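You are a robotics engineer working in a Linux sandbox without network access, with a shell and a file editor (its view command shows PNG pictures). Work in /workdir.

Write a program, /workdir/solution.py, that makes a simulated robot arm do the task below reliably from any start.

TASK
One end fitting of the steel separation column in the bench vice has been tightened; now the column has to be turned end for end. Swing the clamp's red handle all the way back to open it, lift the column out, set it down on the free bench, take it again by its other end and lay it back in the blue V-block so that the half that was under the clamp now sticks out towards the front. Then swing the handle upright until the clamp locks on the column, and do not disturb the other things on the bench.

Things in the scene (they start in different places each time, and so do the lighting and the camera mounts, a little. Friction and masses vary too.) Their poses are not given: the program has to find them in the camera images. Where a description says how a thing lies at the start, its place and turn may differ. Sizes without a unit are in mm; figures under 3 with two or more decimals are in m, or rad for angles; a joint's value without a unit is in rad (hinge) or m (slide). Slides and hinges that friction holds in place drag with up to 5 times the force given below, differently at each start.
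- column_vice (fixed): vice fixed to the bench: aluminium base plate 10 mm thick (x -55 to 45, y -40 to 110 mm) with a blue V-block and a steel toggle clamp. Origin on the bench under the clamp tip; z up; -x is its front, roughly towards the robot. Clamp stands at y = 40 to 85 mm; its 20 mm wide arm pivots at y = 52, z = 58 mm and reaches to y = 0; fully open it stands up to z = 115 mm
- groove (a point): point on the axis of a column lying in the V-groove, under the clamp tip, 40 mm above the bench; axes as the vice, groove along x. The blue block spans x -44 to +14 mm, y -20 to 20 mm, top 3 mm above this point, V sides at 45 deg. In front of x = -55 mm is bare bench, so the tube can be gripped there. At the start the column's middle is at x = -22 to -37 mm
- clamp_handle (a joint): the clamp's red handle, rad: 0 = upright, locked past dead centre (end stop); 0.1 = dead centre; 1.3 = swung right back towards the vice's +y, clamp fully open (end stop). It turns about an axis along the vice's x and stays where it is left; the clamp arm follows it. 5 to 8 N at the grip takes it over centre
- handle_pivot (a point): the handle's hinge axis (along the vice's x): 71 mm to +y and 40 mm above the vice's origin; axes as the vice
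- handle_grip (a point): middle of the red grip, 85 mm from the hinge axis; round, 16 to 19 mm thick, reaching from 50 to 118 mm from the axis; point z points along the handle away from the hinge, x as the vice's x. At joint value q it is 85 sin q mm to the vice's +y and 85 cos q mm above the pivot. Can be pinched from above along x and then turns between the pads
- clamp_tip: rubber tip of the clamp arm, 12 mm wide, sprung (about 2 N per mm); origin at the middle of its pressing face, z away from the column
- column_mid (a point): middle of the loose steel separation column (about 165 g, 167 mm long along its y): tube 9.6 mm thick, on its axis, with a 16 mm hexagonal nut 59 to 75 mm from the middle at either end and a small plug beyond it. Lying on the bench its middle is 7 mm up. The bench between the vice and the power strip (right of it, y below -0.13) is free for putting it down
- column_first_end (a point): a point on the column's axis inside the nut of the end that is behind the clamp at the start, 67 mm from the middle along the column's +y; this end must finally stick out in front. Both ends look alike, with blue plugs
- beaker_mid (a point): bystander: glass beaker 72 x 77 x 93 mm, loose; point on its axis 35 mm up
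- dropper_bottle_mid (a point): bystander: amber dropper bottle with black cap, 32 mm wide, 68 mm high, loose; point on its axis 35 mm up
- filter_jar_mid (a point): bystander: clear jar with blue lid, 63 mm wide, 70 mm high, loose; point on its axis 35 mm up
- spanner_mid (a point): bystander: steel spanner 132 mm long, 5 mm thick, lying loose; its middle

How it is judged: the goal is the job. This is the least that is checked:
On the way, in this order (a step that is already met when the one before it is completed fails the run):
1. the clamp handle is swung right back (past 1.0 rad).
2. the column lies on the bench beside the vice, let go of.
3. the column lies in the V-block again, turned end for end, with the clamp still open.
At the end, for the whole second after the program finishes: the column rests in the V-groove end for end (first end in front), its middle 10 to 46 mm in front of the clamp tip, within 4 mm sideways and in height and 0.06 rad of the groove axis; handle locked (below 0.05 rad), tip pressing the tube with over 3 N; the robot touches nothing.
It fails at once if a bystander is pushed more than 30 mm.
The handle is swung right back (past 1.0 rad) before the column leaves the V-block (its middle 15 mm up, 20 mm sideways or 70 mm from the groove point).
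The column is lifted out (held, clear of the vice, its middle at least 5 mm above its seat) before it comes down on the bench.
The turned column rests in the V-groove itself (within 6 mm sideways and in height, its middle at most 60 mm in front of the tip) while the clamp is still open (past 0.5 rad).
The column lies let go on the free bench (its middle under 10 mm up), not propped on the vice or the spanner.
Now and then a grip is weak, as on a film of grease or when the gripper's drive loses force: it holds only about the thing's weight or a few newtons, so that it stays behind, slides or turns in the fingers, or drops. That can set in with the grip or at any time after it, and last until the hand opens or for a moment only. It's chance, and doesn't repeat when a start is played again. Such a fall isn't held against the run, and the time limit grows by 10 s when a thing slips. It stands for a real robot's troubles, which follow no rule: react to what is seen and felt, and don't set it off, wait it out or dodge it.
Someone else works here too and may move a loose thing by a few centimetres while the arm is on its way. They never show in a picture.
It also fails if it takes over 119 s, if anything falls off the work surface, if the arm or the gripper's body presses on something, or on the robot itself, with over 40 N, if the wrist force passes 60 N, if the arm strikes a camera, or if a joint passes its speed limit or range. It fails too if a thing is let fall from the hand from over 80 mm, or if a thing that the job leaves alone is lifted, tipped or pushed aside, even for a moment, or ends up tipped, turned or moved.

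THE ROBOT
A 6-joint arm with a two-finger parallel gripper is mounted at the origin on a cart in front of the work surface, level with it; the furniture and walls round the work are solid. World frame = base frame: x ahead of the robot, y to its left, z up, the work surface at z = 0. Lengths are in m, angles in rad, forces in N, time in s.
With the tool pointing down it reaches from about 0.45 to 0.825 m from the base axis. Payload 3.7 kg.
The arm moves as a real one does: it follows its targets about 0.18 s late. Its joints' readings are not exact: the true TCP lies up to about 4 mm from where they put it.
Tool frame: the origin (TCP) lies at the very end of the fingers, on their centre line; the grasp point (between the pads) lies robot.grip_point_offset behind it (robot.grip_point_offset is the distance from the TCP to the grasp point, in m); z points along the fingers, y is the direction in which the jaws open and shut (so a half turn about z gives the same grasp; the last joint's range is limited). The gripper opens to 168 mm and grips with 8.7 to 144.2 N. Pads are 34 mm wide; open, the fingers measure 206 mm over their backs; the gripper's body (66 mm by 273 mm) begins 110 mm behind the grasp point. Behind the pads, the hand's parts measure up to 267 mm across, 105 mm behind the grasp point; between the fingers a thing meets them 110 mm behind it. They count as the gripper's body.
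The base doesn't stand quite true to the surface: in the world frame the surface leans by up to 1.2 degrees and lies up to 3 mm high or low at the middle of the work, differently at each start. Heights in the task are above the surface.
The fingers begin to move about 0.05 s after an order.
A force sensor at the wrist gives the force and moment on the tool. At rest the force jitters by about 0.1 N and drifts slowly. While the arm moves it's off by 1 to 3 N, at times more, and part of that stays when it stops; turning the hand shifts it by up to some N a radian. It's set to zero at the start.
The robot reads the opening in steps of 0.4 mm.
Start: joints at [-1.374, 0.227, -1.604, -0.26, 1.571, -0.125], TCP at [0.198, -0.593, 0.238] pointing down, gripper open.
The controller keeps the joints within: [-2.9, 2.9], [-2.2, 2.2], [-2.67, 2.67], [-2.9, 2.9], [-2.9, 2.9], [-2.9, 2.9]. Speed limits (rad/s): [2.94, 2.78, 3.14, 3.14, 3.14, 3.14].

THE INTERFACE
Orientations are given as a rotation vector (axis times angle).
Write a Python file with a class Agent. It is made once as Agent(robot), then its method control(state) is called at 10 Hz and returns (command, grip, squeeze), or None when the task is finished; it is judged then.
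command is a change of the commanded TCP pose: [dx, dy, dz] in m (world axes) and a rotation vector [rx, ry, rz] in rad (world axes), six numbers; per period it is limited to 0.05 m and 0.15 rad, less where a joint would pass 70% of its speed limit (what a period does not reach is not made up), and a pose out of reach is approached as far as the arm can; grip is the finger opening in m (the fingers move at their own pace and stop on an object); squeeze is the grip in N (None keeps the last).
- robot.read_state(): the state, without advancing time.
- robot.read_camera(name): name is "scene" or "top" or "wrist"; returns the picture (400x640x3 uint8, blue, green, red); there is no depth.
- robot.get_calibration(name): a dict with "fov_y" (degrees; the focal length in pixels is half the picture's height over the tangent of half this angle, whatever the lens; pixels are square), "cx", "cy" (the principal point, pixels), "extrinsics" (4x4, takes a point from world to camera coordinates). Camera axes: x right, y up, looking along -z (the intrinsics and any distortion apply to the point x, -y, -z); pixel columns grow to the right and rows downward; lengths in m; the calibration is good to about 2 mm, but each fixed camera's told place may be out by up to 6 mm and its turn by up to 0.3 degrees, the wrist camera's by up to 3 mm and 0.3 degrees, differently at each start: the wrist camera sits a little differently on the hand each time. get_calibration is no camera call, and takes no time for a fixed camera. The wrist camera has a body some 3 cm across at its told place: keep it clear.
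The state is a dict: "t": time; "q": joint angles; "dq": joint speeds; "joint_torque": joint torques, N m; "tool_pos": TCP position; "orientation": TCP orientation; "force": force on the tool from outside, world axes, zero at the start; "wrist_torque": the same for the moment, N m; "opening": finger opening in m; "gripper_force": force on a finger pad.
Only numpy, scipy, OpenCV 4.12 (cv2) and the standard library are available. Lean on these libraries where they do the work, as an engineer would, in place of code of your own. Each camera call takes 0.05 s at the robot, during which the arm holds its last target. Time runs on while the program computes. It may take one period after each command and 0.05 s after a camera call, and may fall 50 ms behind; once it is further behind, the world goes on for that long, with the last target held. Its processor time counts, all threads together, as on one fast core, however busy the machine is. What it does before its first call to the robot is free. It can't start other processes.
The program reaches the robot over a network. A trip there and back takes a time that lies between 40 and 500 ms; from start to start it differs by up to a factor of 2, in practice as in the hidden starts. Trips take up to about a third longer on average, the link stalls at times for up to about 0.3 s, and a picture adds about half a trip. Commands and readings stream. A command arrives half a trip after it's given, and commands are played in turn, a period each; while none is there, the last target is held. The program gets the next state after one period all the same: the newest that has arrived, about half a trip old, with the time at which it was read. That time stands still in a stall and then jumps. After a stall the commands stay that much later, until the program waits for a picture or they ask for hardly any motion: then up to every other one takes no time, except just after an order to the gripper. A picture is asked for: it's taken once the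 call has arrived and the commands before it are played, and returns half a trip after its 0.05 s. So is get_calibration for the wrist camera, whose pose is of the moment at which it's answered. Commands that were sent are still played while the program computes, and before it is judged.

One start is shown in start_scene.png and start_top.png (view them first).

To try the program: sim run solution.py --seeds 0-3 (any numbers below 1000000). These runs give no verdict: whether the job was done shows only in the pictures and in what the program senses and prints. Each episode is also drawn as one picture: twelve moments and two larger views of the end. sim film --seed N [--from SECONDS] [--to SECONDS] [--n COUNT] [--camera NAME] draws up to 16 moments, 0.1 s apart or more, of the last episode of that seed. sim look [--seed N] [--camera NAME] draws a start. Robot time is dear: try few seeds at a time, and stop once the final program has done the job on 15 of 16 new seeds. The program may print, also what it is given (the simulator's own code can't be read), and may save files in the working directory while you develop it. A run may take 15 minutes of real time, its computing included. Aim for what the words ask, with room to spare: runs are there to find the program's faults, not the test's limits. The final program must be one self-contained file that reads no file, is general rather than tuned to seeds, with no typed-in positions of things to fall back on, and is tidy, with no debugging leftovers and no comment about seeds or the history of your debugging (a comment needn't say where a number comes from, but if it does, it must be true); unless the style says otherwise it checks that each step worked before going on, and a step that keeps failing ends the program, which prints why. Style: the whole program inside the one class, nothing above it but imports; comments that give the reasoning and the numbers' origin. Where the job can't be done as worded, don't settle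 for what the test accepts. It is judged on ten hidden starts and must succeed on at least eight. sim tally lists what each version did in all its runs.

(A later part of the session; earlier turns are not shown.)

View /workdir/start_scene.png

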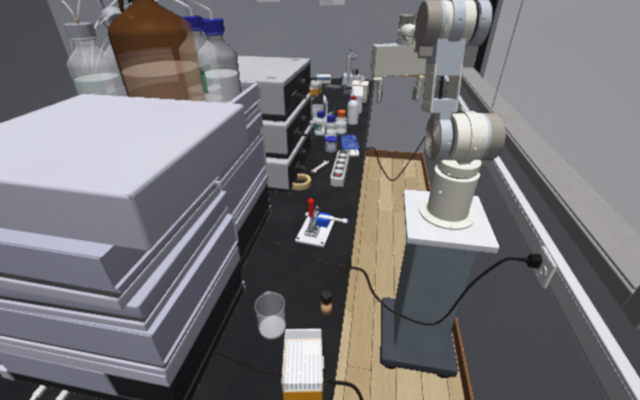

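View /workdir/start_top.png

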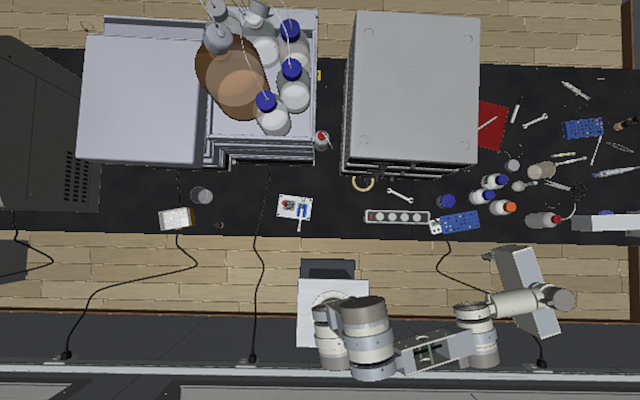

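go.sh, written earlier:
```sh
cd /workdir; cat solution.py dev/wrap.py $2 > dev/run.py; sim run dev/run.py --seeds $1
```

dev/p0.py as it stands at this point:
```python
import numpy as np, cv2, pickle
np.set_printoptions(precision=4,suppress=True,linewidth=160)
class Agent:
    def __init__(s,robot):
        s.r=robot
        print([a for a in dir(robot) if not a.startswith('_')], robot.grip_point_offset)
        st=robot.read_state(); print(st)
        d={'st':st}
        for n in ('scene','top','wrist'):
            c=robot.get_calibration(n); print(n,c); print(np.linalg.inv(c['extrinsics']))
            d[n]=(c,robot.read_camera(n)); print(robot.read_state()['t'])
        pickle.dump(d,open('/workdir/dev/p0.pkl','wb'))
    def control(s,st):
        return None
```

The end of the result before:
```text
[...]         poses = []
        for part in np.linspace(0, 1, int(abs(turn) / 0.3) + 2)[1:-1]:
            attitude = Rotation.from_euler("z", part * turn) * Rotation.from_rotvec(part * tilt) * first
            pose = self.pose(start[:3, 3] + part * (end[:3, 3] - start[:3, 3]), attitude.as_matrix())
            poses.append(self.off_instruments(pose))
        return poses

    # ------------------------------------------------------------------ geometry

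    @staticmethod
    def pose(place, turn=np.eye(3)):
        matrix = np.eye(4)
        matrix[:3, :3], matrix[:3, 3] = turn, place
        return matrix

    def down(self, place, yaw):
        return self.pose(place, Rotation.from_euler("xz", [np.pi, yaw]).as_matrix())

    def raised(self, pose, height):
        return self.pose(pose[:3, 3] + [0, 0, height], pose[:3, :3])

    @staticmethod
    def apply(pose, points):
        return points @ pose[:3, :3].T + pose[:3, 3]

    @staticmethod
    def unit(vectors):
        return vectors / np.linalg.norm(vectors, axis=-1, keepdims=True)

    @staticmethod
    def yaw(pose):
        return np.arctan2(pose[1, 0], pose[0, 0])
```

```bash
cd /workdir && sed -n 290,500p solution.py
```

```bash
cd /workdir && sed -n 500,692p solution.py
```

```bash
cd /workdir && sim film --seed 310 --from 17 --to 21.3 --n 8; sim film --seed 314 --from 29.5 --to 32.8 --n 16; ls dev; cat dev/go.sh dev/lg.py dev/ed.py; ls pics | tail -20
```

```text
        if self.vice_height(axis, 0.005).max() == 0 and local[2, 3] < self.LYING_Z + 0.009:
            return "bench"
        return "astray"

    def seated(self, slack=0.0):
        """In the groove, first end in front, 4 mm (less `slack`) inside the range allowed."""
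        local = self.column_in_vice()
        return (self.whereabouts() == "groove" and local[0, 0] < 0
                and -0.042 - slack < local[0, 3] < -0.014 + slack)

    def grasp_pose(self, column, sense, offset):
        """The hand on a column, `offset` short of its middle; the tool's x, and so the camera,
        points to the first end for sense 1 and to the other for sense -1."""
        return self.reachable(column @ self.pose([-sense * offset, 0, -self.GRIP_DEPTH],
                                                 np.diag([sense, -sense, -1.0])))

    def fingertips(self, hand):
        """Points of the vice's frame that cover the area swept by the closing fingers' tips."""
        width = self.TUBE_OPENING / 2 + self.FINGER
        return self.apply(np.linalg.inv(self.vice) @ hand, np.array(list(itertools.product(
            np.linspace(-self.PAD, self.PAD, 5), np.linspace(-width, width, 9), [0.0]))))

    def plan_grasp(self, senses, offsets):
        """The first of these grasps that the wrist can turn to and the fingers have room for."""
        # A column on the bench shows the bench's height there. It agrees with the vice's plane
        # to about 1 mm; anything lower is not trusted, as the fingertips would strike.
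        bench = 0.0
        if self.whereabouts() == "bench":
            bench = max(self.column_in_vice()[2, 3] - self.LYING_Z, -0.001)
        for offset, sense in itertools.product(offsets, senses):
            hand = self.grasp_pose(self.column, sense, offset)
            tips = self.fingertips(hand)
            floor = self.vice_height(tips, 0.0005)
            rise = max(0.0, (np.where(floor > 0, floor, bench) + 0.003 - tips[:, 2]).max())
            if (rise < 0.0025 and abs(self.wrist_angle(hand)) < 2.8
                    and self.clearance(hand, self.TUBE_OPENING) > 0.012):
                hand = self.raised(hand, rise)
                return SimpleNamespace(hand=hand, sense=sense, hold=np.linalg.inv(hand) @ self.column,
                                       by_nut=offset > self.NUT_START, plug=None)
        return None

    def any_grasp(self, place):
        """A grasp for taking the column to the free bench."""
        offsets = [self.GRIP_OFFSET, 0.02, 0.04, 0.0, self.NUT_START + 0.008]
        local = self.column_in_vice()
        senses = (1, -1) if local[0, 0] > 0 else (-1, 1)
        if place == "groove":
            # The pads must fit between block and nut: 4 mm off the block or else midway.
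            least = local[0, 3] - self.BLOCK_FRONT + self.PAD
            most = self.NUT_START - self.PAD
            snug = max(self.GRIP_OFFSET, min(least + 0.004, (least + most) / 2))
            offsets = [max(snug, least + 0.001), offsets[-1]] if least < most + 0.002 else offsets[-1:]
            senses = senses[:1]
        grasp = self.plan_grasp(senses, offsets)
        if grasp is None:
            raise RuntimeError("the column lies where the fingers cannot get at it")
        return grasp

    def pick(self, grasp):
        """Grips and lifts the column. If it does not come along, lets go and returns False."""
        self.grip, self.squeeze = self.TUBE_OPENING, self.CARRY_SQUEEZE
        above = self.raised(grasp.hand, 0.025)
        if np.linalg.norm((above - self.cmd)[:2, 3]) > 0.012 or abs(self.turn(self.cmd, above)) > 0.15:
            yield from self.travel(self.raised(above, max(0.0, self.cmd[2, 3] - above[2, 3])), above)
        yield from self.travel(self.raised(grasp.hand, 0.018), grasp.hand, speed=0.04)
        yield from self.wait(2)
        self.grip = 0.0
        grasp.plug = self.far_plug((yield from self.look()), grasp)
        if self.holding() and (grasp.by_nut or grasp.plug is not None):
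            yield from self.travel(self.raised(grasp.hand, self.LIFT), speed=0.08)
            # Held by a nut its far plug is out of the picture, but it only goes to the bench.
            if grasp.by_nut or (yield from self.held_true(grasp)):
                return True
            yield from self.lower(grasp.hand, self.SLIP_GAP)
        self.say("the column did not come along")
        yield from self.release(grasp)
        return False

    def holding(self):
        """Tube (9.6 mm) or nut (14 to 16 mm) between the pads."""
        return 0.006 < self.state["opening"] < 0.021

    def far_plug(self, view, grasp):
        """The pixel of the plug at the held column's long end, if it is about where it belongs."""
        expected = self.project(view, self.apply(view.hand @ grasp.hold,
                                                 np.array([grasp.sense * self.PLUG, 0, 0])))
        plug = min(self.plugs(view), key=lambda p: np.linalg.norm(p - expected), default=None)
        return plug if plug is not None and np.linalg.norm(plug - expected) < 15 else None

    def held_true(self, grasp):
        """Whether the column sits in the hand as it did when gripped. The plug shifts 1.6 px
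        for each mm it slides, and 1.5 px sideways for 0.08 rad of droop."""
        view = yield from self.look(settle=2)
        plug = self.far_plug(view, grasp)
        if plug is None or not self.holding():
            return False
        sideways, lengthways = np.abs(plug - grasp.plug)
        return sideways < 1.5 and lengthways < 4.0

    def bench_spot(self):
        """Where the column is to lie: midway between vice and power strip, as near the robot
        as the elbow allows. Lying diagonally it can be gripped either way round within the
        wrist's range, and the gripper's body points into the gap between the instruments."""
        corners = self.apply(self.vice, np.column_stack([self.PLATE, np.zeros(4)]))
        y = np.clip((corners[:, 1].min() + self.FREE_BENCH_END) / 2, -0.015, 0.05)
        spot = self.vice @ self.pose([0, 0, self.LYING_Z], Rotation.from_euler(
            "z", -0.8 - self.yaw(self.vice)).as_matrix())
        normal = self.vice[:3, 2]
        shift = np.array([0.455, y]) - spot[:2, 3]
        spot[:3, 3] += [*shift, -normal[:2] @ shift / normal[2]]
        return spot

    def beside_vice(self, hand):
        """This hand pose moved level to where the column is clear of the vice's right side."""
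        y = self.apply(np.linalg.inv(self.vice), hand[:3, 3])[1]
        moved = hand.copy()
        moved[:3, 3] -= self.vice[:3, 1] * max(0.0, y + 0.095)
        moved[0, 3] = max(moved[0, 3], np.sqrt(max(0.0, 0.43 ** 2 - moved[1, 3] ** 2)))
        return self.off_instruments(moved)

    def lay_on_bench(self, grasp):
        goal = self.bench_spot() @ np.linalg.inv(grasp.hold)
        # If the hand had to tilt to reach the column, a fingertip's corner hangs lower.
        goal = self.raised(goal, self.LYING_Z - self.GRIP_DEPTH - self.fingertips(goal)[:, 2].min())
        hover = self.raised(goal, self.LIFT)
        route = []
        if self.whereabouts() == "astray":      # clear the block wherever it is
            route.append(self.raised(self.cmd, max(0.0, self.over_groove(0.0)[2, 3] - self.cmd[2, 3])))
        route.append(self.beside_vice(route[-1] if route else self.cmd))
        if abs(self.turn(route[-1], hover)) > 1.3:      # make wide turns far from the vice
            route.append(self.pose(hover[:3, 3], route[-1][:3, :3]))
        if (yield from self.carry(grasp, *route, hover)):
            if grasp.by_nut:
                yield from self.lower(goal, 0.003)
            elif (yield from self.held_true(grasp)):
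                yield from self.set_down(goal)
            else:
                self.say("the column has shifted in the fingers")
                yield from self.lower(goal, self.SLIP_GAP)
        yield from self.release(grasp, regrasp=self.holding())

    def lay_in_block(self, grasp):
        seat = self.vice @ self.pose([self.SEAT_X, 0, self.GROOVE_Z], np.diag([-1.0, -1.0, 1.0]))
        goal = self.reachable(seat @ np.linalg.inv(grasp.hold))
        # If the hand has to tilt to reach the block, the column's long end hangs lower.
        far_end = self.apply(goal @ grasp.hold, np.array([-self.PLUG, 0, 0]))
        hover = self.raised(goal, self.LIFT + max(0.0, seat[2, 3] - far_end[2]))
        beside = self.beside_vice(hover)
        route = []
        if abs(self.turn(self.cmd, hover)) > 0.5:
            # The long end sweeps 120 mm, so turn away from the vice and the instruments.
            point = [0.435, np.clip(self.cmd[1, 3], -0.035, self.vice[1, 3] - 0.165), self.cmd[2, 3]]
            route = [self.pose(point, self.cmd[:3, :3]), self.pose(point, beside[:3, :3])]
        if (yield from self.carry(grasp, *route, beside)):
            if not (yield from self.held_true(grasp)):
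                self.say("the column has shifted in the fingers")
                height = self.apply(np.linalg.inv(self.vice), beside[:3, 3])[2]
                yield from self.lower(self.raised(beside, self.LYING_Z - self.GRIP_DEPTH - height), self.SLIP_GAP)
            elif (yield from self.carry(grasp, hover)):
                yield from self.wait(3)     # for news of a drop, before the fingers go down on it
                yield from self.set_down(goal)
        yield from self.release(grasp)

    def carry(self, grasp, *poses):
        """Travels with the column, keeping track of it; stops if it leaves the fingers."""
        for command in self.travel(*poses):
            if not self.holding():
                self.say("the column has dropped")
                yield command
                return False
            self.column = self.hand() @ grasp.hold
            yield command
        return True

    def lower(self, goal, gap):
        """Lowers the hand to `gap` above the goal, as long as it holds the column. It holds it
        lightly, so that a drooping end that lands first just pivots the column level."""
        self.squeeze = self.LIGHT_SQUEEZE
        if self.holding():
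            for command in self.travel(self.raised(goal, gap), speed=0.03):
                yield command
                if not self.holding():
                    return

    def set_down(self, goal):
        """Puts the column down where the hand is at `goal`. The last millimetres are felt for,
        at 1.5 mm/s, so that a late reading costs under 1.5 mm of sliding in the pads."""
        yield from self.lower(goal, 0.004)
        forces = []
        for height in np.arange(0.004, -0.002, -0.00015):
            if not self.holding():
                return
            # The sensor's offset drifts, so a touch is a rise above the last two seconds' level.
            forces.append(self.state["force"][2])
            if len(forces) > 5 and np.mean(forces[-2:]) - np.median(forces[-22:-2]) > 1.5:
                yield self.step(self.raised(goal, min(height + 0.0015, self.state["tool_pos"][2] - goal[2, 3])))
                return
            yield self.step(self.raised(goal, height))

    def release(self, grasp, regrasp=False):
        """Lets go, rises, and takes a picture; with `regrasp`, from above the other half."""
        if self.holding():
            self.column = self.cmd @ grasp.hold
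        self.grip = max(self.state["opening"], 0.01) + 0.009
        yield from self.wait(3)
        yield from self.travel(self.viewpoint(self.cmd))
        self.grip = self.LOOK_OPENING
        if regrasp and self.whereabouts() == "bench":
            yield from self.travel(self.viewpoint(self.grasp_pose(self.column, -1, self.GRIP_OFFSET)))
        self.view = yield from self.look()
```

```text

    def viewpoint(self, hand):
        """30 mm above this pose; by the vice, also high enough to open the fingers over the block."""
        local = self.apply(np.linalg.inv(self.vice), hand[None, :3, 3])
        by_vice = self.vice_height(local, 0.035)[0] > 0
        return self.raised(hand, max(0.03, by_vice * (0.065 - local[0, 2])))

    def locate_column(self):
        """Measures the column from the last picture and, as needed, from more."""
        if not (self.measure_column([self.view]) and self.whereabouts() != "astray"):
            yield from self.search_column()
        if self.whereabouts() != "bench":
            return
        # The fingertips go very near the bench, so the measure that counts is the one made
        # from just above the grip. It also shows if the column has been moved meanwhile.
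        for _ in range(4):
            grasp = self.plan_grasp((-1,), (self.GRIP_OFFSET,)) or self.any_grasp("bench")
            above = self.viewpoint(self.grasp_pose(self.column, grasp.sense, self.GRIP_OFFSET))
            if (np.linalg.norm(above[:3, 3] - self.cmd[:3, 3]) < 0.012
                    and abs(self.turn(self.cmd, above)) < 0.15):
                return
            height = max(self.cmd[2, 3], above[2, 3])
            yield from self.travel(self.raised(self.cmd, height - self.cmd[2, 3]),
                                   self.raised(above, (height - above[2, 3]) / 2), above)
            self.view = yield from self.look()
            if not self.measure_column([self.view]):
                yield from self.search_column()
            if self.whereabouts() != "bench":
                return
        raise RuntimeError("the column does not keep still on the bench")

    def search_column(self):
        """Finds a column that is not where it was left, by triangulation from higher up."""
        self.say("searching for the column")
        x, y = self.column[:2, 3]
        height = self.over_vice()[2, 3]
        yield from self.travel(self.raised(self.cmd, max(0.0, height - 0.05 - self.cmd[2, 3])))
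        self.grip = 0.16        # out of the picture's way, now that they are above the clamp
        views = []
        for dx, dy in ((-0.06, -0.06), (-0.06, 0.04), (-0.11, -0.13), (0.0, 0.0), (-0.11, 0.11)):
            yield from self.travel(self.off_window(self.down(
                [np.clip(x + dx, 0.39, 0.5), np.clip(y + dy, -0.05, 0.38), height], 0.0)), speed=0.3)
            view = yield from self.look()
            if self.plug_pair(view) is not None:
                views.append(view)
            if len(views) > 1 and self.measure_column(views[-2:]):
                self.grip = self.LOOK_OPENING
                return
        raise RuntimeError("the column is nowhere to be seen")

    # ------------------------------------------------------------------ vision

    def pinhole(self, calibration, image):
        return SimpleNamespace(image=image, camera=np.linalg.inv(calibration["extrinsics"]),
                               focal=200 / np.tan(np.radians(calibration["fov_y"]) / 2),
                               centre=np.array([calibration["cx"], calibration["cy"]]))

    def look(self, settle=5):
        """A wrist picture, taken once the arm has come to rest."""
        yield from self.wait(settle)
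        image = self.robot.read_camera("wrist")
        self.state = self.robot.read_state()
        hand = self.hand()
        return SimpleNamespace(image=image, hand=hand, opening=self.state["opening"],
                               camera=hand @ self.mount, focal=self.focal, centre=self.centre)

    def project(self, view, points):
        local = (points - view.camera[:3, 3]) @ view.camera[:3, :3]
        return view.centre + view.focal * local[..., :2] * [-1, 1] / local[..., 2:]

    def at_height(self, view, pixel, height):
        """The point at this height that shows at this pixel."""
        ray = view.camera[:3, :3] @ [*((pixel - view.centre) * [1, -1] / view.focal), -1]
        return view.camera[:3, 3] + ray * (height - view.camera[2, 3]) / ray[2]

    def search_plate(self, view, xs, ys, cell):
        """The vice's rough pose: a bright plate on a dark bench with blue near its origin,
        matched at every place and turn in a picture rectified to the plate's height."""
        x, y = np.meshgrid(np.arange(*xs, cell), np.arange(*ys, cell), indexing="ij")
        pixels = self.project(view, np.dstack([x, y, np.full_like(x, self.PLATE_TOP)]))
        flat = cv2.remap(view.image, pixels.astype(np.float32), None, cv2.INTER_LINEAR)
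        flat = flat.astype(np.float32)
        light = flat.max(axis=2)
        dark, bright = np.percentile(light, [30, 97])
        light = np.clip((light - dark) / (0.7 * (bright - dark)), 0, 1)
        blue = (flat[..., 0] - flat[..., 2] > 50).astype(np.float32)
        half = int(0.115 / cell)
        u, v = np.mgrid[-half:half + 1, -half:half + 1] * cell
        middle = self.PLATE.mean(axis=0)
        best = (-np.inf,)
        for yaw in np.arange(-0.51, 0.52, 0.03):
            a, b = np.cos(yaw) * u + np.sin(yaw) * v, np.cos(yaw) * v - np.sin(yaw) * u
            outside = np.maximum(np.abs(a) - 0.05, np.abs(b) - 0.075)
            inner, outer = (outside < 0) & (outside > -0.012), (outside > 0) & (outside < 0.012)
            kernel = (inner / inner.sum() - outer / outer.sum()).astype(np.float32)
            score = cv2.filter2D(light, -1, kernel, borderType=cv2.BORDER_CONSTANT)
            score *= cv2.blur(blue, (half, half)) > 0.02
            index = np.unravel_index(score.argmax(), score.shape)
            best = max(best, (score[index], yaw, x[index], y[index]))
        if best[0] < 0.3:
            raise RuntimeError("the vice is not to be seen")
        turn = Rotation.from_euler("z", best[1]).as_matrix()
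        return self.pose([*best[2:], 0] - turn @ [*middle, 0], turn)

    def plate_edges(self, view):
        """Segments of the plate's outline, bright side on their right in the picture. Edges
        whose side face shows are left out, as it blurs them."""
        eye = self.apply(np.linalg.inv(self.vice), view.camera[:3, 3])[:2]
        return [([*b, self.PLATE_TOP], [*a, self.PLATE_TOP], 30)
                for a, b in zip(self.PLATE, np.roll(self.PLATE, -1, axis=0))
                if (eye - a) @ [b[1] - a[1], a[0] - b[0]] < 0]

    def finger_edges(self, view):
        """Segments on the fingers in the tool frame, measured from wrist pictures: the tip, the
        back, and the front edge of the pad's upper face."""
        right = [([0.017, 0.0105, 0.0], [0.017, 0.0160, 0.0], 6),
                 ([0.017, 0.0177, 0.0], [0.017, 0.0202, -0.08], 16),
                 ([0.016, 0.0015, -0.0642], [0.016, 0.0075, -0.0642], 6)]
        gap, mirror = np.array([0, view.opening / 2, 0]), np.array([1, -1, 1])
        return ([(a + gap, b + gap, n) for a, b, n in right]
                + [((b + gap) * mirror, (a + gap) * mirror, n) for a, b, n in right])

    def find_edges(self, view, frame, segments, reach):
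        """For points along the segments (given in `frame`), the steepest fall in brightness
        within `reach` pixels across them. Returns the points, the pixels and the normals."""
        points = np.vstack([np.linspace(a, b, n + 2)[1:-1] for a, b, n in segments])
        along = np.vstack([np.tile(np.subtract(b, a), (n, 1)) for a, b, n in segments])
        pixels = self.project(view, self.apply(frame, points))
        along = self.project(view, self.apply(frame, points + 0.01 * along)) - pixels
        normals = self.unit(along[:, ::-1] * [1, -1])
        shifts = np.arange(-reach - 0.5, reach + 0.6, 0.25)
        grey = cv2.cvtColor(view.image, cv2.COLOR_BGR2GRAY).astype(np.float32)
        across = (pixels[:, None] + shifts[:, None] * normals[:, None]).astype(np.float32)
        profiles = cv2.remap(grey, across, None, cv2.INTER_LINEAR, borderMode=cv2.BORDER_REPLICATE)
        fall, shifts = profiles[:, :-4] - profiles[:, 4:], shifts[2:-2]
        peak, where = fall.max(axis=1), shifts[fall.argmax(axis=1)]
        weights = np.clip(fall - 0.4 * peak[:, None], 1e-9, None) * (np.abs(shifts - where[:, None]) < 2)
        found = pixels + normals * (weights @ shifts / weights.sum(axis=1))[:, None]
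        good = (peak > 6) & (np.abs(where) < reach - 0.4)
        return points[good], found[good], normals[good]

    def fit_vice(self, views):
        """Fits the vice's pose together with the camera to the edges of plate and fingers,
        and to the upright handle in the last view, which shows best how the vice leans.
        Returns whether most of the edges agree with the result."""
        rough, handle = self.vice, self.red_centre(views[-1])
        # Spreads: vice place and turn, camera place and turn (the task's tolerances), focal
        # length, the hand's tilt from its joint readings, and bright edges' bloom in pixels.
        spread = np.array([0.02, 0.02, 0.005, 0.01, 0.01, 0.1] + [0.002] * 3 + [0.003] * 3
                          + [0.004, 0.004, 0.004, 0.3])

        def adopt(scaled):
            p = scaled * spread
            turns = Rotation.from_rotvec([p[3:6], p[9:12], [p[13], p[14], 0]]).as_matrix()
            self.vice = rough @ self.pose(p[:3], turns[0])
            self.mount = self.told_mount @ self.pose(p[6:9], turns[1])
            self.focal = self.told_focal * (1.011 + p[12])      # fitted freely, it came out 1.1% long
            for view in views:
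                view.true_hand = view.hand @ self.pose([0, 0, 0], turns[2])
                view.camera, view.focal = view.true_hand @ self.mount, self.focal
            return p[15]

        def misfits(scaled):
            bloom = adopt(scaled)
            return np.concatenate([
                ((pixels - self.project(view, self.apply(self.vice if on_plate else view.true_hand, points)))
                 * normals).sum(axis=1) - bloom for view, on_plate, points, pixels, normals in edges])

        def residuals(scaled):
            # Cauchy loss on the edges only, as a cable or the handle may cross them. Errors
            # along one edge are far from independent, so each point counts as a whole pixel off.
            misfit = misfits(scaled)
            blob = self.centroid(self.handle_outline(views[-1], 0.0))
            return np.concatenate([np.sign(misfit) * scale * np.sqrt(np.log1p((misfit / scale) ** 2)),
                                   (blob - handle) / 0.4, scaled])

        scaled = np.zeros(len(spread))
        for reach, scale in ((10, 3.0), (5, 1.0), (3, 0.5)):
            adopt(scaled)
            edges = [(view, True, *self.find_edges(view, self.vice, self.plate_edges(view), reach))
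                     for view in views]
            edges += [(view, False, *self.find_edges(view, view.true_hand, self.finger_edges(view), reach))
                      for view in views]
            scaled = least_squares(residuals, scaled, max_nfev=8).x
        fitting = np.abs(misfits(scaled)) < 1.0
        return fitting.sum() > 250 and fitting.mean() > 0.7

    def red(self, view):
        """Where the picture is pure red, unlike wood or amber. Glare dulls the grip's shaded
        side, so a blob's edge is put at half of the strongest red nearby. A smear on the lens
        spreads a faint halo, so what is wider than the grip is taken off, and only blobs with
        some strong red in them count."""
        blue, green, red = cv2.split(cv2.GaussianBlur(view.image, (3, 3), 0.7).astype(np.float32))
```

```text
picture: /workdir/pics/part_3_310.png
picture: /workdir/pics/part_4_314.png
a2.py
a3.py
b1.py
b2.py
c1.py
dist.py
dry.py
dry2.py
ed.py
go.sh
i1.py
i2.py
inj.py
k.py
kin.py
lg.py
o.png
o2.png
off.py
old.py
p0.pkl
p0.py
p1.py
p2.pkl
p2.py
run.py
runs
sm.py
stop.py
t1.py
t2.py
t3.py
t4.py
t5.py
t6.py
t7.py
t8.py
tops
v0.py
w_a.png
w_b.png
w_c.png
w_d.png
w_e.png
w_f.png
wrap.py
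x_0.png
x_a.png
x_b.png
x_c.png
x_d.png
x_e.png
x_f.png
x_g.png
x_h.png
cd /workdir; cat solution.py dev/wrap.py $2 > dev/run.py; sim run dev/run.py --seeds $1
exec(open('dev/off.py').read())
L=loadall('dev/runs/%s/log.pkl'%sys.argv[1]);t0,t1=map(float,sys.argv[2:4]);k=int(sys.argv[4]) if len(sys.argv)>4 else 1
V=loadall('dev/runs/%s/views.pkl'%sys.argv[1]);vice=V[-1][2];a=blank();a.mount=np.linalg.inv(V[-1][1].hand)@V[-1][1].camera
for l in L[::k]:
    s=l['st']
    if t0<=s['t']<=t1:
        a.state=s;H=a.hand();Vi=np.linalg.inv(vice);g=a.apply(Vi@H,np.array([0,0,-.0115]))-a.PIVOT
        print('%.2f'%s['t'],'cmd',(a.apply(Vi,l['cmd'][:3,3])*1000).round(1),'tcp',(a.apply(Vi,s['tool_pos'])*1000).round(1),'q%.3f'%np.arctan2(g[1],g[2]),'F',(vice[:3,:3].T@s['force']).round(1),'o%.1f gf%.1f'%(s['opening']*1e3,s['gripper_force']),'g%.0f'%(l['grip']*1e3),'cl%.0f'%(1e3*a.clearance(H,s['opening'])),l['w'].split('/',1)[-1][-28:])
class Ed:
    def __init__(s): s.s=open('/workdir/solution.py').read()
    def r(s,a,b):
        assert s.s.count(a)==1,(s.s.count(a),a); s.s=s.s.replace(a,b)
    def between(s,a,b,new):
        i=s.s.index(a);j=s.s.index(b,i);s.s=s.s[:i]+new+s.s[j:]
    def save(s): open('/workdir/solution.py','w').write(s.s)
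look_10.png
look_11.png
look_12.png
look_13.png
look_14.png
look_15.png
look_16.png
look_2.png
look_3.png
look_4.png
look_5.png
look_6.png
look_7.png
look_8.png
look_9.png
part_0_25.png
part_1_28.png
part_2_201.png
part_3_310.png
part_4_314.png
```

View /workdir/pics/part_3_310.png

View /workdir/pics/part_4_314.png

```bash
cd /workdir && cat dev/wrap.py dev/off.py dev/dry.py; sim film --help; sim tally | tail -30
```

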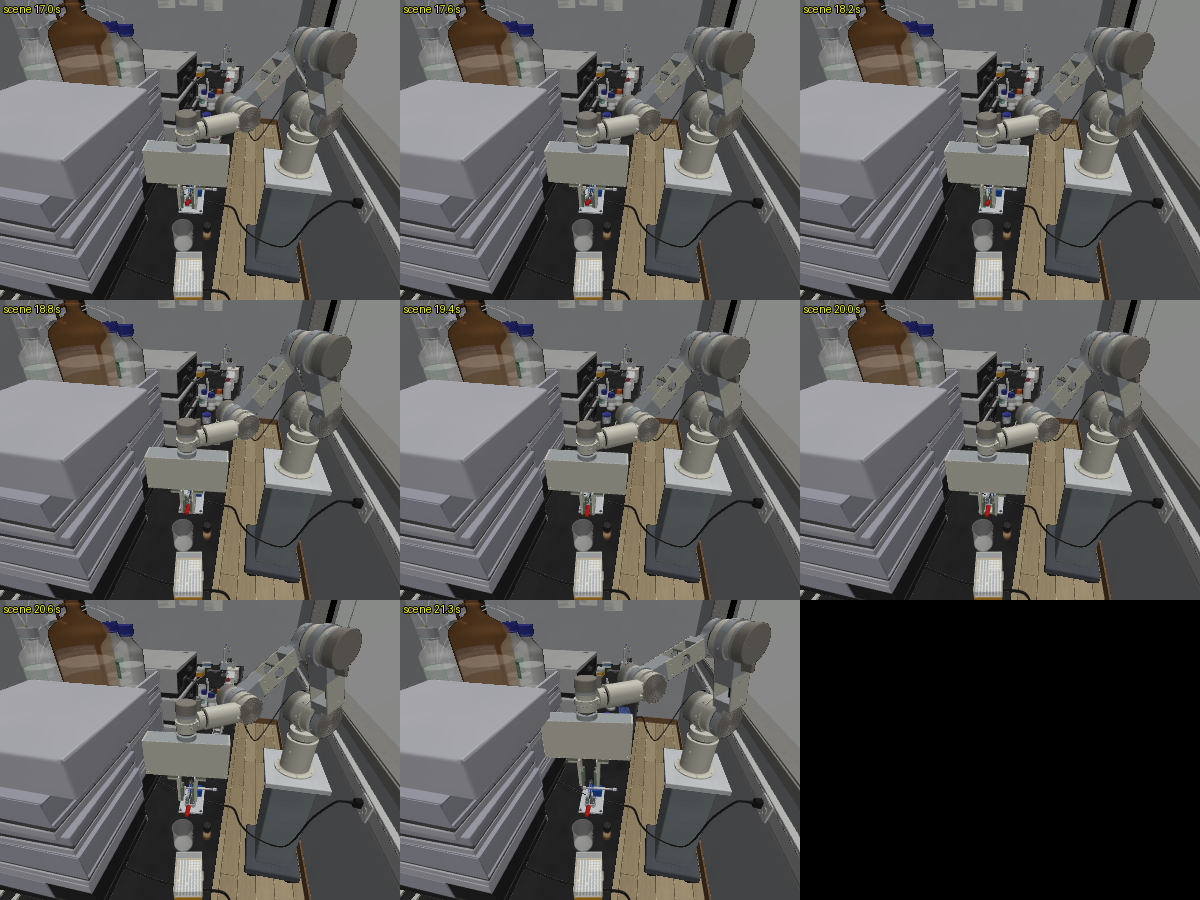

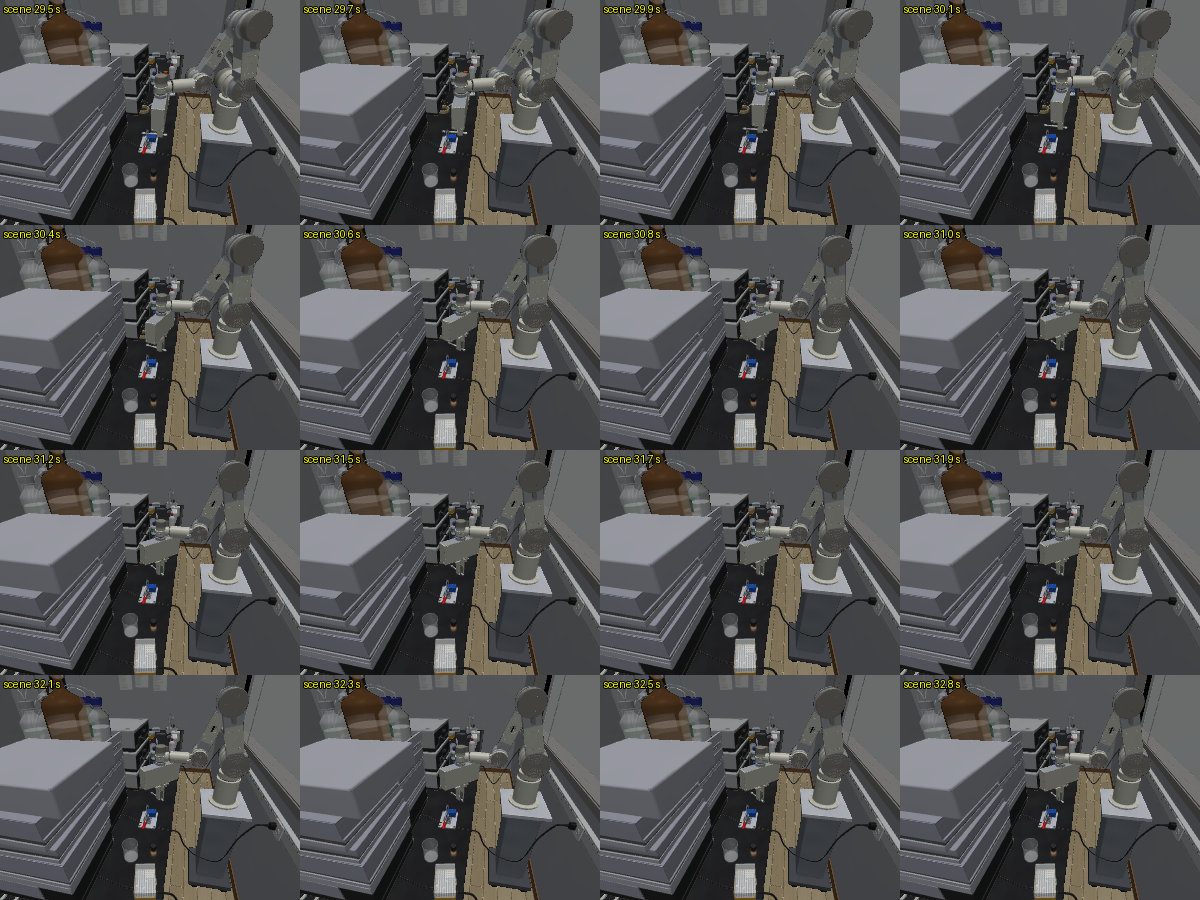

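```text

import pickle, os, time, sys
Base = Agent
class Agent(Base):
    def __init__(s, robot):
        s.L=[]; s.V=[]; s.notes=[]
        s.dir='/workdir/dev/runs/%d'%len(os.listdir('/workdir/dev/runs')); os.mkdir(s.dir); print(s.dir)
        super().__init__(robot)
    def where(s):
        g=s.steps; n=[]
        while g is not None and getattr(g,'gi_frame',None) is not None: n.append(g.gi_code.co_name); g=g.gi_yieldfrom
        return '/'.join(n[1:])
    def control(s, st):
        t=time.process_time(); out=super().control(st); t=time.process_time()-t
        s.L.append(dict(st=st,cmd=s.cmd.copy(),grip=s.grip,sq=s.squeeze,w=s.where(),cpu=t))
        with open(s.dir+'/log.pkl','ab') as f: pickle.dump(s.L[-1],f)
        return out
    def look(s,*a,**k):
        v=yield from super().look(*a,**k)
        with open(s.dir+'/views.pkl','ab') as f: pickle.dump((s.state['t'],v,s.vice,s.column,s.state['q']),f)
        return v
    def fit_vice(s,views):
        with open(s.dir+'/fit.pkl','wb') as f: pickle.dump((views,s.vice,s.told_mount,s.told_focal),f)
        ok=super().fit_vice(views); print('fit',ok,((s.mount-s.told_mount)[:3,3]*1e3).round(1),round(s.focal/s.told_focal,4),s.vice[:2,2].round(3)); return ok
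    def choose_lean(s):
        l=super().choose_lean(); print('lean',np.round(l,2),'handle',round(s.handle,3)); return l
    def far_plug(s,view,grasp):
        p=super().far_plug(view,grasp); print('   plug',None if p is None else p.round(2),'open %.4f'%s.state['opening'],'t %.1f'%s.state['t']); return p
import sys,pickle,numpy as np,cv2,time
sys.path.insert(0,'/workdir');from solution import *
np.set_printoptions(precision=4,suppress=True,linewidth=200)
def loadall(f):
    o=[]
    with open(f,'rb') as h:
        while True:
            try:o.append(pickle.load(h))
            except EOFError:return o
def blank():
    a=Agent.__new__(Agent);a.robot=SimpleNamespace(grip_point_offset=.0115);a.state={'t':0};return a
exec(open('/workdir/dev/off.py').read())
import itertools
M=loadall('dev/runs/4/views.pkl')[-1][1];MOUNT=np.linalg.inv(M.hand)@M.camera
class Dry(Agent):
    def __init__(s,vice,mid):
        s.true=vice;s.mid=mid;s.q=0.
        H=s.down([.1976,-.5924,.2376],-1.249);s.cmd=H;s.opening=.06;s.sync()
        s.robot=SimpleNamespace(grip_point_offset=.0115,read_state=lambda:s.state,read_camera=lambda n:None,get_calibration=lambda n:dict(extrinsics=np.linalg.inv(s.cmd@MOUNT),fov_y=60,cx=0,cy=0))
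        super().__init__(s.robot)
    def sync(s): s.state=dict(t=0,tool_pos=s.cmd[:3,3],orientation=Rotation.from_matrix(s.cmd[:3,:3]).as_rotvec(),opening=s.opening,force=np.zeros(3))
    def say(s,t): s.last=t
    def search_plate(s,*a): return s.true
    def fit_vice(s,v): return True
    def handle_angle(s,v): return s.q
    def swing_handle(s,unlock,attempt):
        o,a=unlock,attempt
        yield from super().swing_handle(o,a); s.q=1.3 if o else 0
        if o: s.column=s.vice@s.pose([s.mid,0,.04])
    def far_plug(s,v,g): return np.zeros(2)
    def measure_column(s,v): return True
    def set_down(s,goal): yield from s.travel(goal,speed=.01)
    def where(s):
        g=s.steps; n=[]
        while g is not None and getattr(g,'gi_frame',None) is not None: n.append(g.gi_code.co_name); g=g.gi_yieldfrom
        return '/'.join(n[1:3])
for x,y,yaw in [(.5435,.3254,-.284),(.522,.33,-.276),*itertools.product((.418,.48,.548),(.122,.23,.335),(-.3,.3))]:
    a=Dry(Agent.pose([x,y,0],Rotation.from_euler('z',yaw).as_matrix()),-.022 if yaw<0 else -.037);R=[];W=[];Q=[]
    while (o:=a.control(a.state)) is not None:
        a.opening=max(.0095,o[1]);a.sync();b,sh,el=a.arm(a.cmd)
        Q.append([b,sh,el,a.wrist_angle(a.cmd),sh+el]);W.append(a.where());R.append([a.clearance(a.cmd,a.opening),a.elbow_room(a.cmd),2.67-el,np.linalg.norm(o[0][3:])])
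    R=np.array(R);Q=np.array(Q);i=R.argmin(0)
    print(x,y,yaw,a.last,np.round(a.lean,2),'T%.0f'%(len(R)/10),'wall %.0f %s | win %.0f %s | q3 %.2f %s | rot %.3f q6 %.2f'%(R[i[0],0]*1e3,W[i[0]],R[i[1],1]*1e3,W[i[1]],R[i[2],2],W[i[2]][-10:],R[:,3].max(),abs(Q[:,3]).max()),(abs(np.diff(Q,axis=0)).max(0)*10).round(1))
usage: sim film [-h] [--seed SEED] [--from START] [--to STOP] [--n N]
                [--camera CAMERA]

options:
  -h, --help       show this help message and exit
  --seed SEED
  --from START
  --to STOP
  --n N
  --camera CAMERA
versions 1-4: 4 runs
version 5, dev/run.py: 2 runs, on seeds 1-2; peak wrist force 32 N, highest fall 0 mm, largest shift of a thing to be left alone 0 mm
version 6, dev/run.py: 3 runs, on seeds 1-3; peak wrist force 44 N, highest fall 0 mm, largest shift of a thing to be left alone 0 mm
version 7, dev/run.py: 3 runs, on seeds 25,48,54; peak wrist force 26 N, highest fall 0 mm, largest shift of a thing to be left alone 0 mm
version 8, dev/run.py: 1 runs, on seeds 25; peak wrist force 36 N, highest fall 24 mm, largest shift of a thing to be left alone 0 mm
version 9, dev/run.py: 1 runs, on seeds 28; peak wrist force 60 N, highest fall 0 mm, largest shift of a thing to be left alone 0 mm
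version 10, dev/run.py: 1 runs, on seeds 28; peak wrist force 32 N, highest fall 20 mm, largest shift of a thing to be left alone 0 mm
version 11, dev/run.py: 1 runs, on seeds 43; peak wrist force 61 N, highest fall 16 mm, largest shift of a thing to be left alone 0 mm
version 12, dev/run.py: 1 runs, on seeds 43; peak wrist force 20 N, highest fall 30 mm, largest shift of a thing to be left alone 0 mm
version 13, dev/run.py: 4 runs, on seeds 100-103; peak wrist force 61 N, highest fall 0 mm, largest shift of a thing to be left alone 0 mm
version 14, solution.py: 8 runs, on seeds 200-207; peak wrist force 27 N, highest fall 3 mm, largest shift of a thing to be left alone 0 mm
version 15, dev/run.py: 1 runs, on seeds 201; peak wrist force 21 N, highest fall 0 mm, largest shift of a thing to be left alone 0 mm
version 16, solution.py as it stands: 16 runs, on seeds 300-315; peak wrist force 61 N, highest fall 1 mm, largest shift of a thing to be left alone 0 mm
```

```bash
cd /workdir && sim film --seed 310 --from 20.6 --to 21.3 --n 4 --camera top; sim film --seed 310 --from 21.2 --to 21.3 --n 1 --camera scene; sim film --seed 314 --from 29.8 --to 32.8 --n 16 --camera wrist; sim film --seed 314 --from 30.5 --to 32.8 --n 4 --camera top
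```

```text
picture: /workdir/pics/part_5_310.png
picture: /workdir/pics/part_6_310.png
picture: /workdir/pics/part_7_314.png
picture: /workdir/pics/part_8_314.png
```

View /workdir/pics/part_5_310.png

View /workdir/pics/part_6_310.png

View /workdir/pics/part_7_314.png

View /workdir/pics/part_8_314.png

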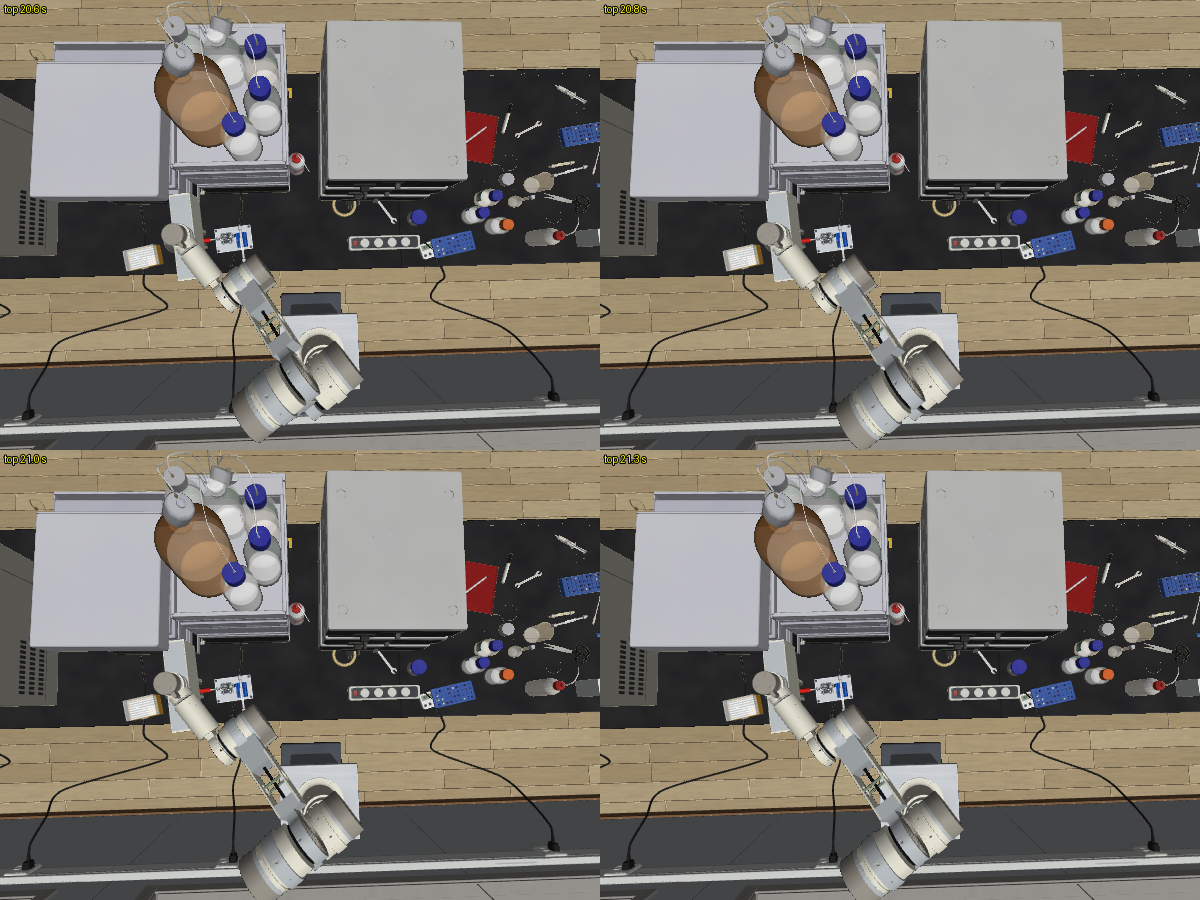

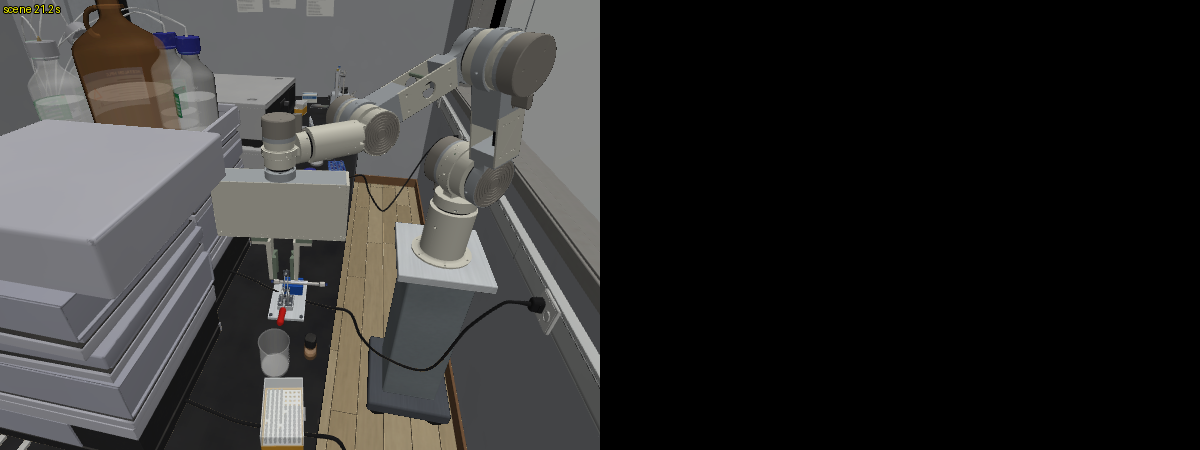

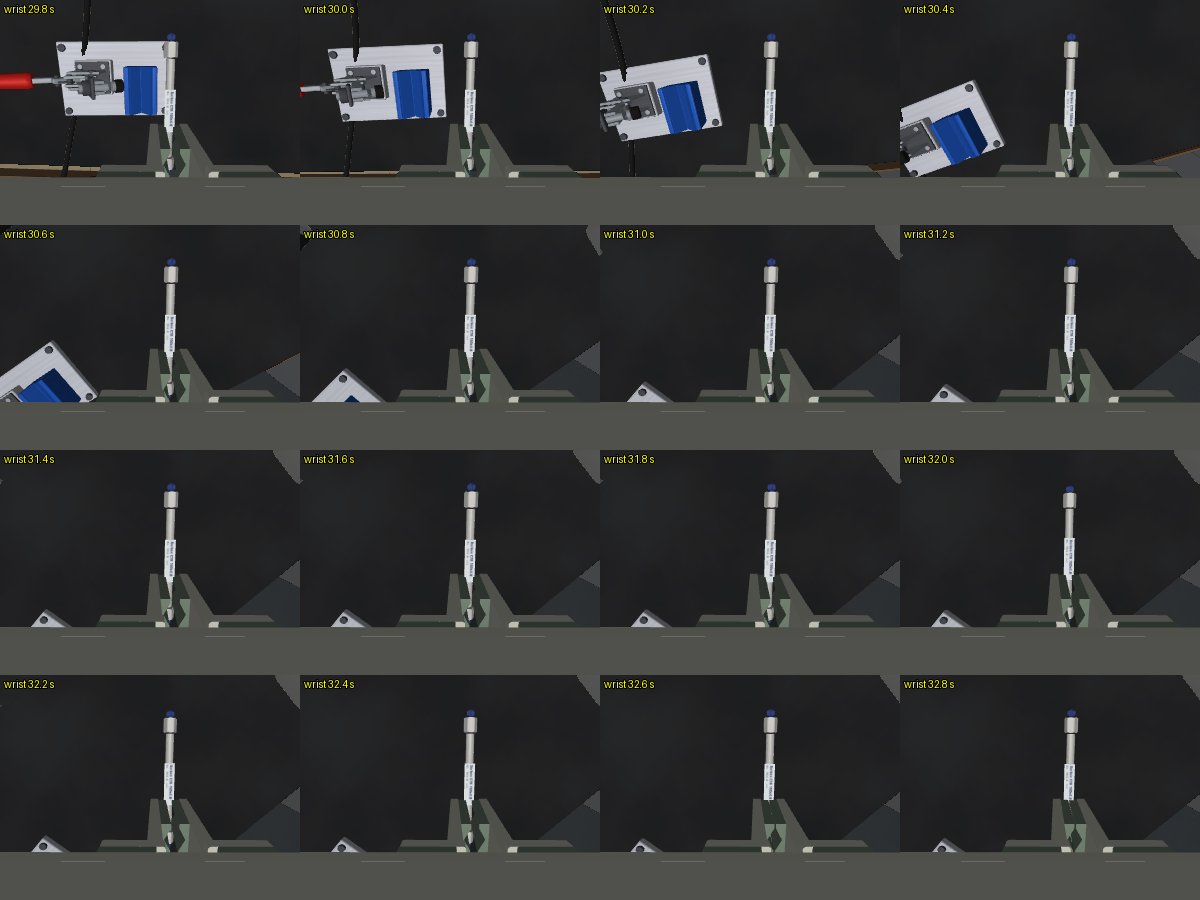

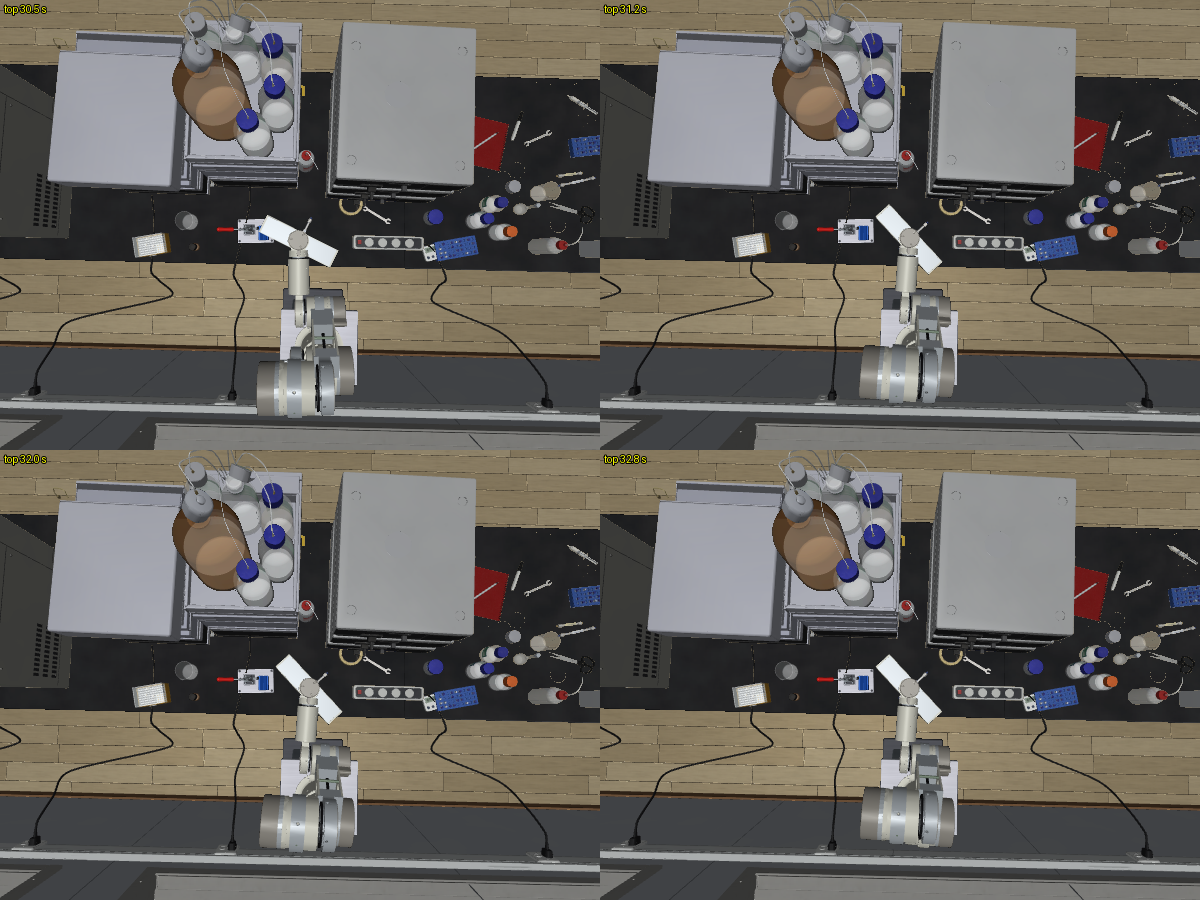

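```bash
cd /workdir && cat dev/p0.py; python3 - <<'E'
exec(open('dev/off.py').read())
d=loadall('dev/p0.pkl');print(type(d[0]), d[0].keys() if isinstance(d[0],dict) else len(d[0]))
E
ls dev/runs | sort -n | tail -3; python3 dev/lg.py 19 26 36 2 | cut -c1-190; cat dev/inj.py dev/i2.py dev/stop.py
```

```text
import numpy as np, cv2, pickle
np.set_printoptions(precision=4,suppress=True,linewidth=160)
class Agent:
    def __init__(s,robot):
        s.r=robot
        print([a for a in dir(robot) if not a.startswith('_')], robot.grip_point_offset)
        st=robot.read_state(); print(st)
        d={'st':st}
        for n in ('scene','top','wrist'):
            c=robot.get_calibration(n); print(n,c); print(np.linalg.inv(c['extrinsics']))
            d[n]=(c,robot.read_camera(n)); print(robot.read_state()['t'])
        pickle.dump(d,open('/workdir/dev/p0.pkl','wb'))
    def control(s,st):
        return None
<class 'dict'> dict_keys(['st', 'scene', 'top', 'wrist'])
16
17
18

Logged = Agent
class Agent(Logged):
    """Opens the fingers briefly at chosen moments, to test the recoveries."""
    PLAN = []
    def __init__(s, robot):
        s.plan=list(s.PLAN); s.hold=0; super().__init__(robot)
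    def control(s, st):
        out=super().control(st)
        if out is None or s.vice is None: return out
        if s.plan:
            name,test=s.plan[0]; p=s.apply(np.linalg.inv(s.vice),s.cmd[:3,3])
            if name in s.where() and out[1]==0 and test(p): s.plan.pop(0); s.hold=4; print('INJECT',name,p.round(3),round(st['t'],1))
        if s.hold: s.hold-=1; return out[0],(.016 if 'handle' not in s.where() else .03) if out[1]==0 else out[1],out[2]
        return out

Logged = Agent
class Agent(Logged):
    """Opens the fingers briefly at chosen moments, to test the recoveries."""
    PLAN = []
    def __init__(s, robot):
        s.plan=list(s.PLAN); s.hold=0; super().__init__(robot)
    def control(s, st):
        out=super().control(st)
        if out is None or s.vice is None: return out
        if s.plan:
            name,test=s.plan[0]; p=s.apply(np.linalg.inv(s.vice),s.cmd[:3,3])
            if name in s.where() and out[1]==0 and test(p): s.plan.pop(0); s.hold=4 if 'handle' not in name else 14; print('INJECT',name,p.round(3),round(st['t'],1))
        if s.hold: s.hold-=1; return out[0],(.016 if 'handle' not in s.where() else .03) if out[1]==0 else out[1],out[2]
        return out
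Agent.PLAN=[('lay_on_bench/carry',lambda p:p[1]<-.15),('lock_clamp/swing_handle/lead',lambda p:p[2]>.115)]

Logged=Agent
class Agent(Logged):
    def control(s,st): return None if st['t']>30 else super().control(st)
Traceback (most recent call last):
  File "/workdir/dev/lg.py", line 2, in <module>
    L=loadall('dev/runs/%s/log.pkl'%sys.argv[1]);t0,t1=map(float,sys.argv[2:4]);k=int(sys.argv[4]) if len(sys.argv)>4 else 1
  File "<string>", line 6, in loadall
FileNotFoundError: [Errno 2] No such file or directory: 'dev/runs/19/log.pkl'
```

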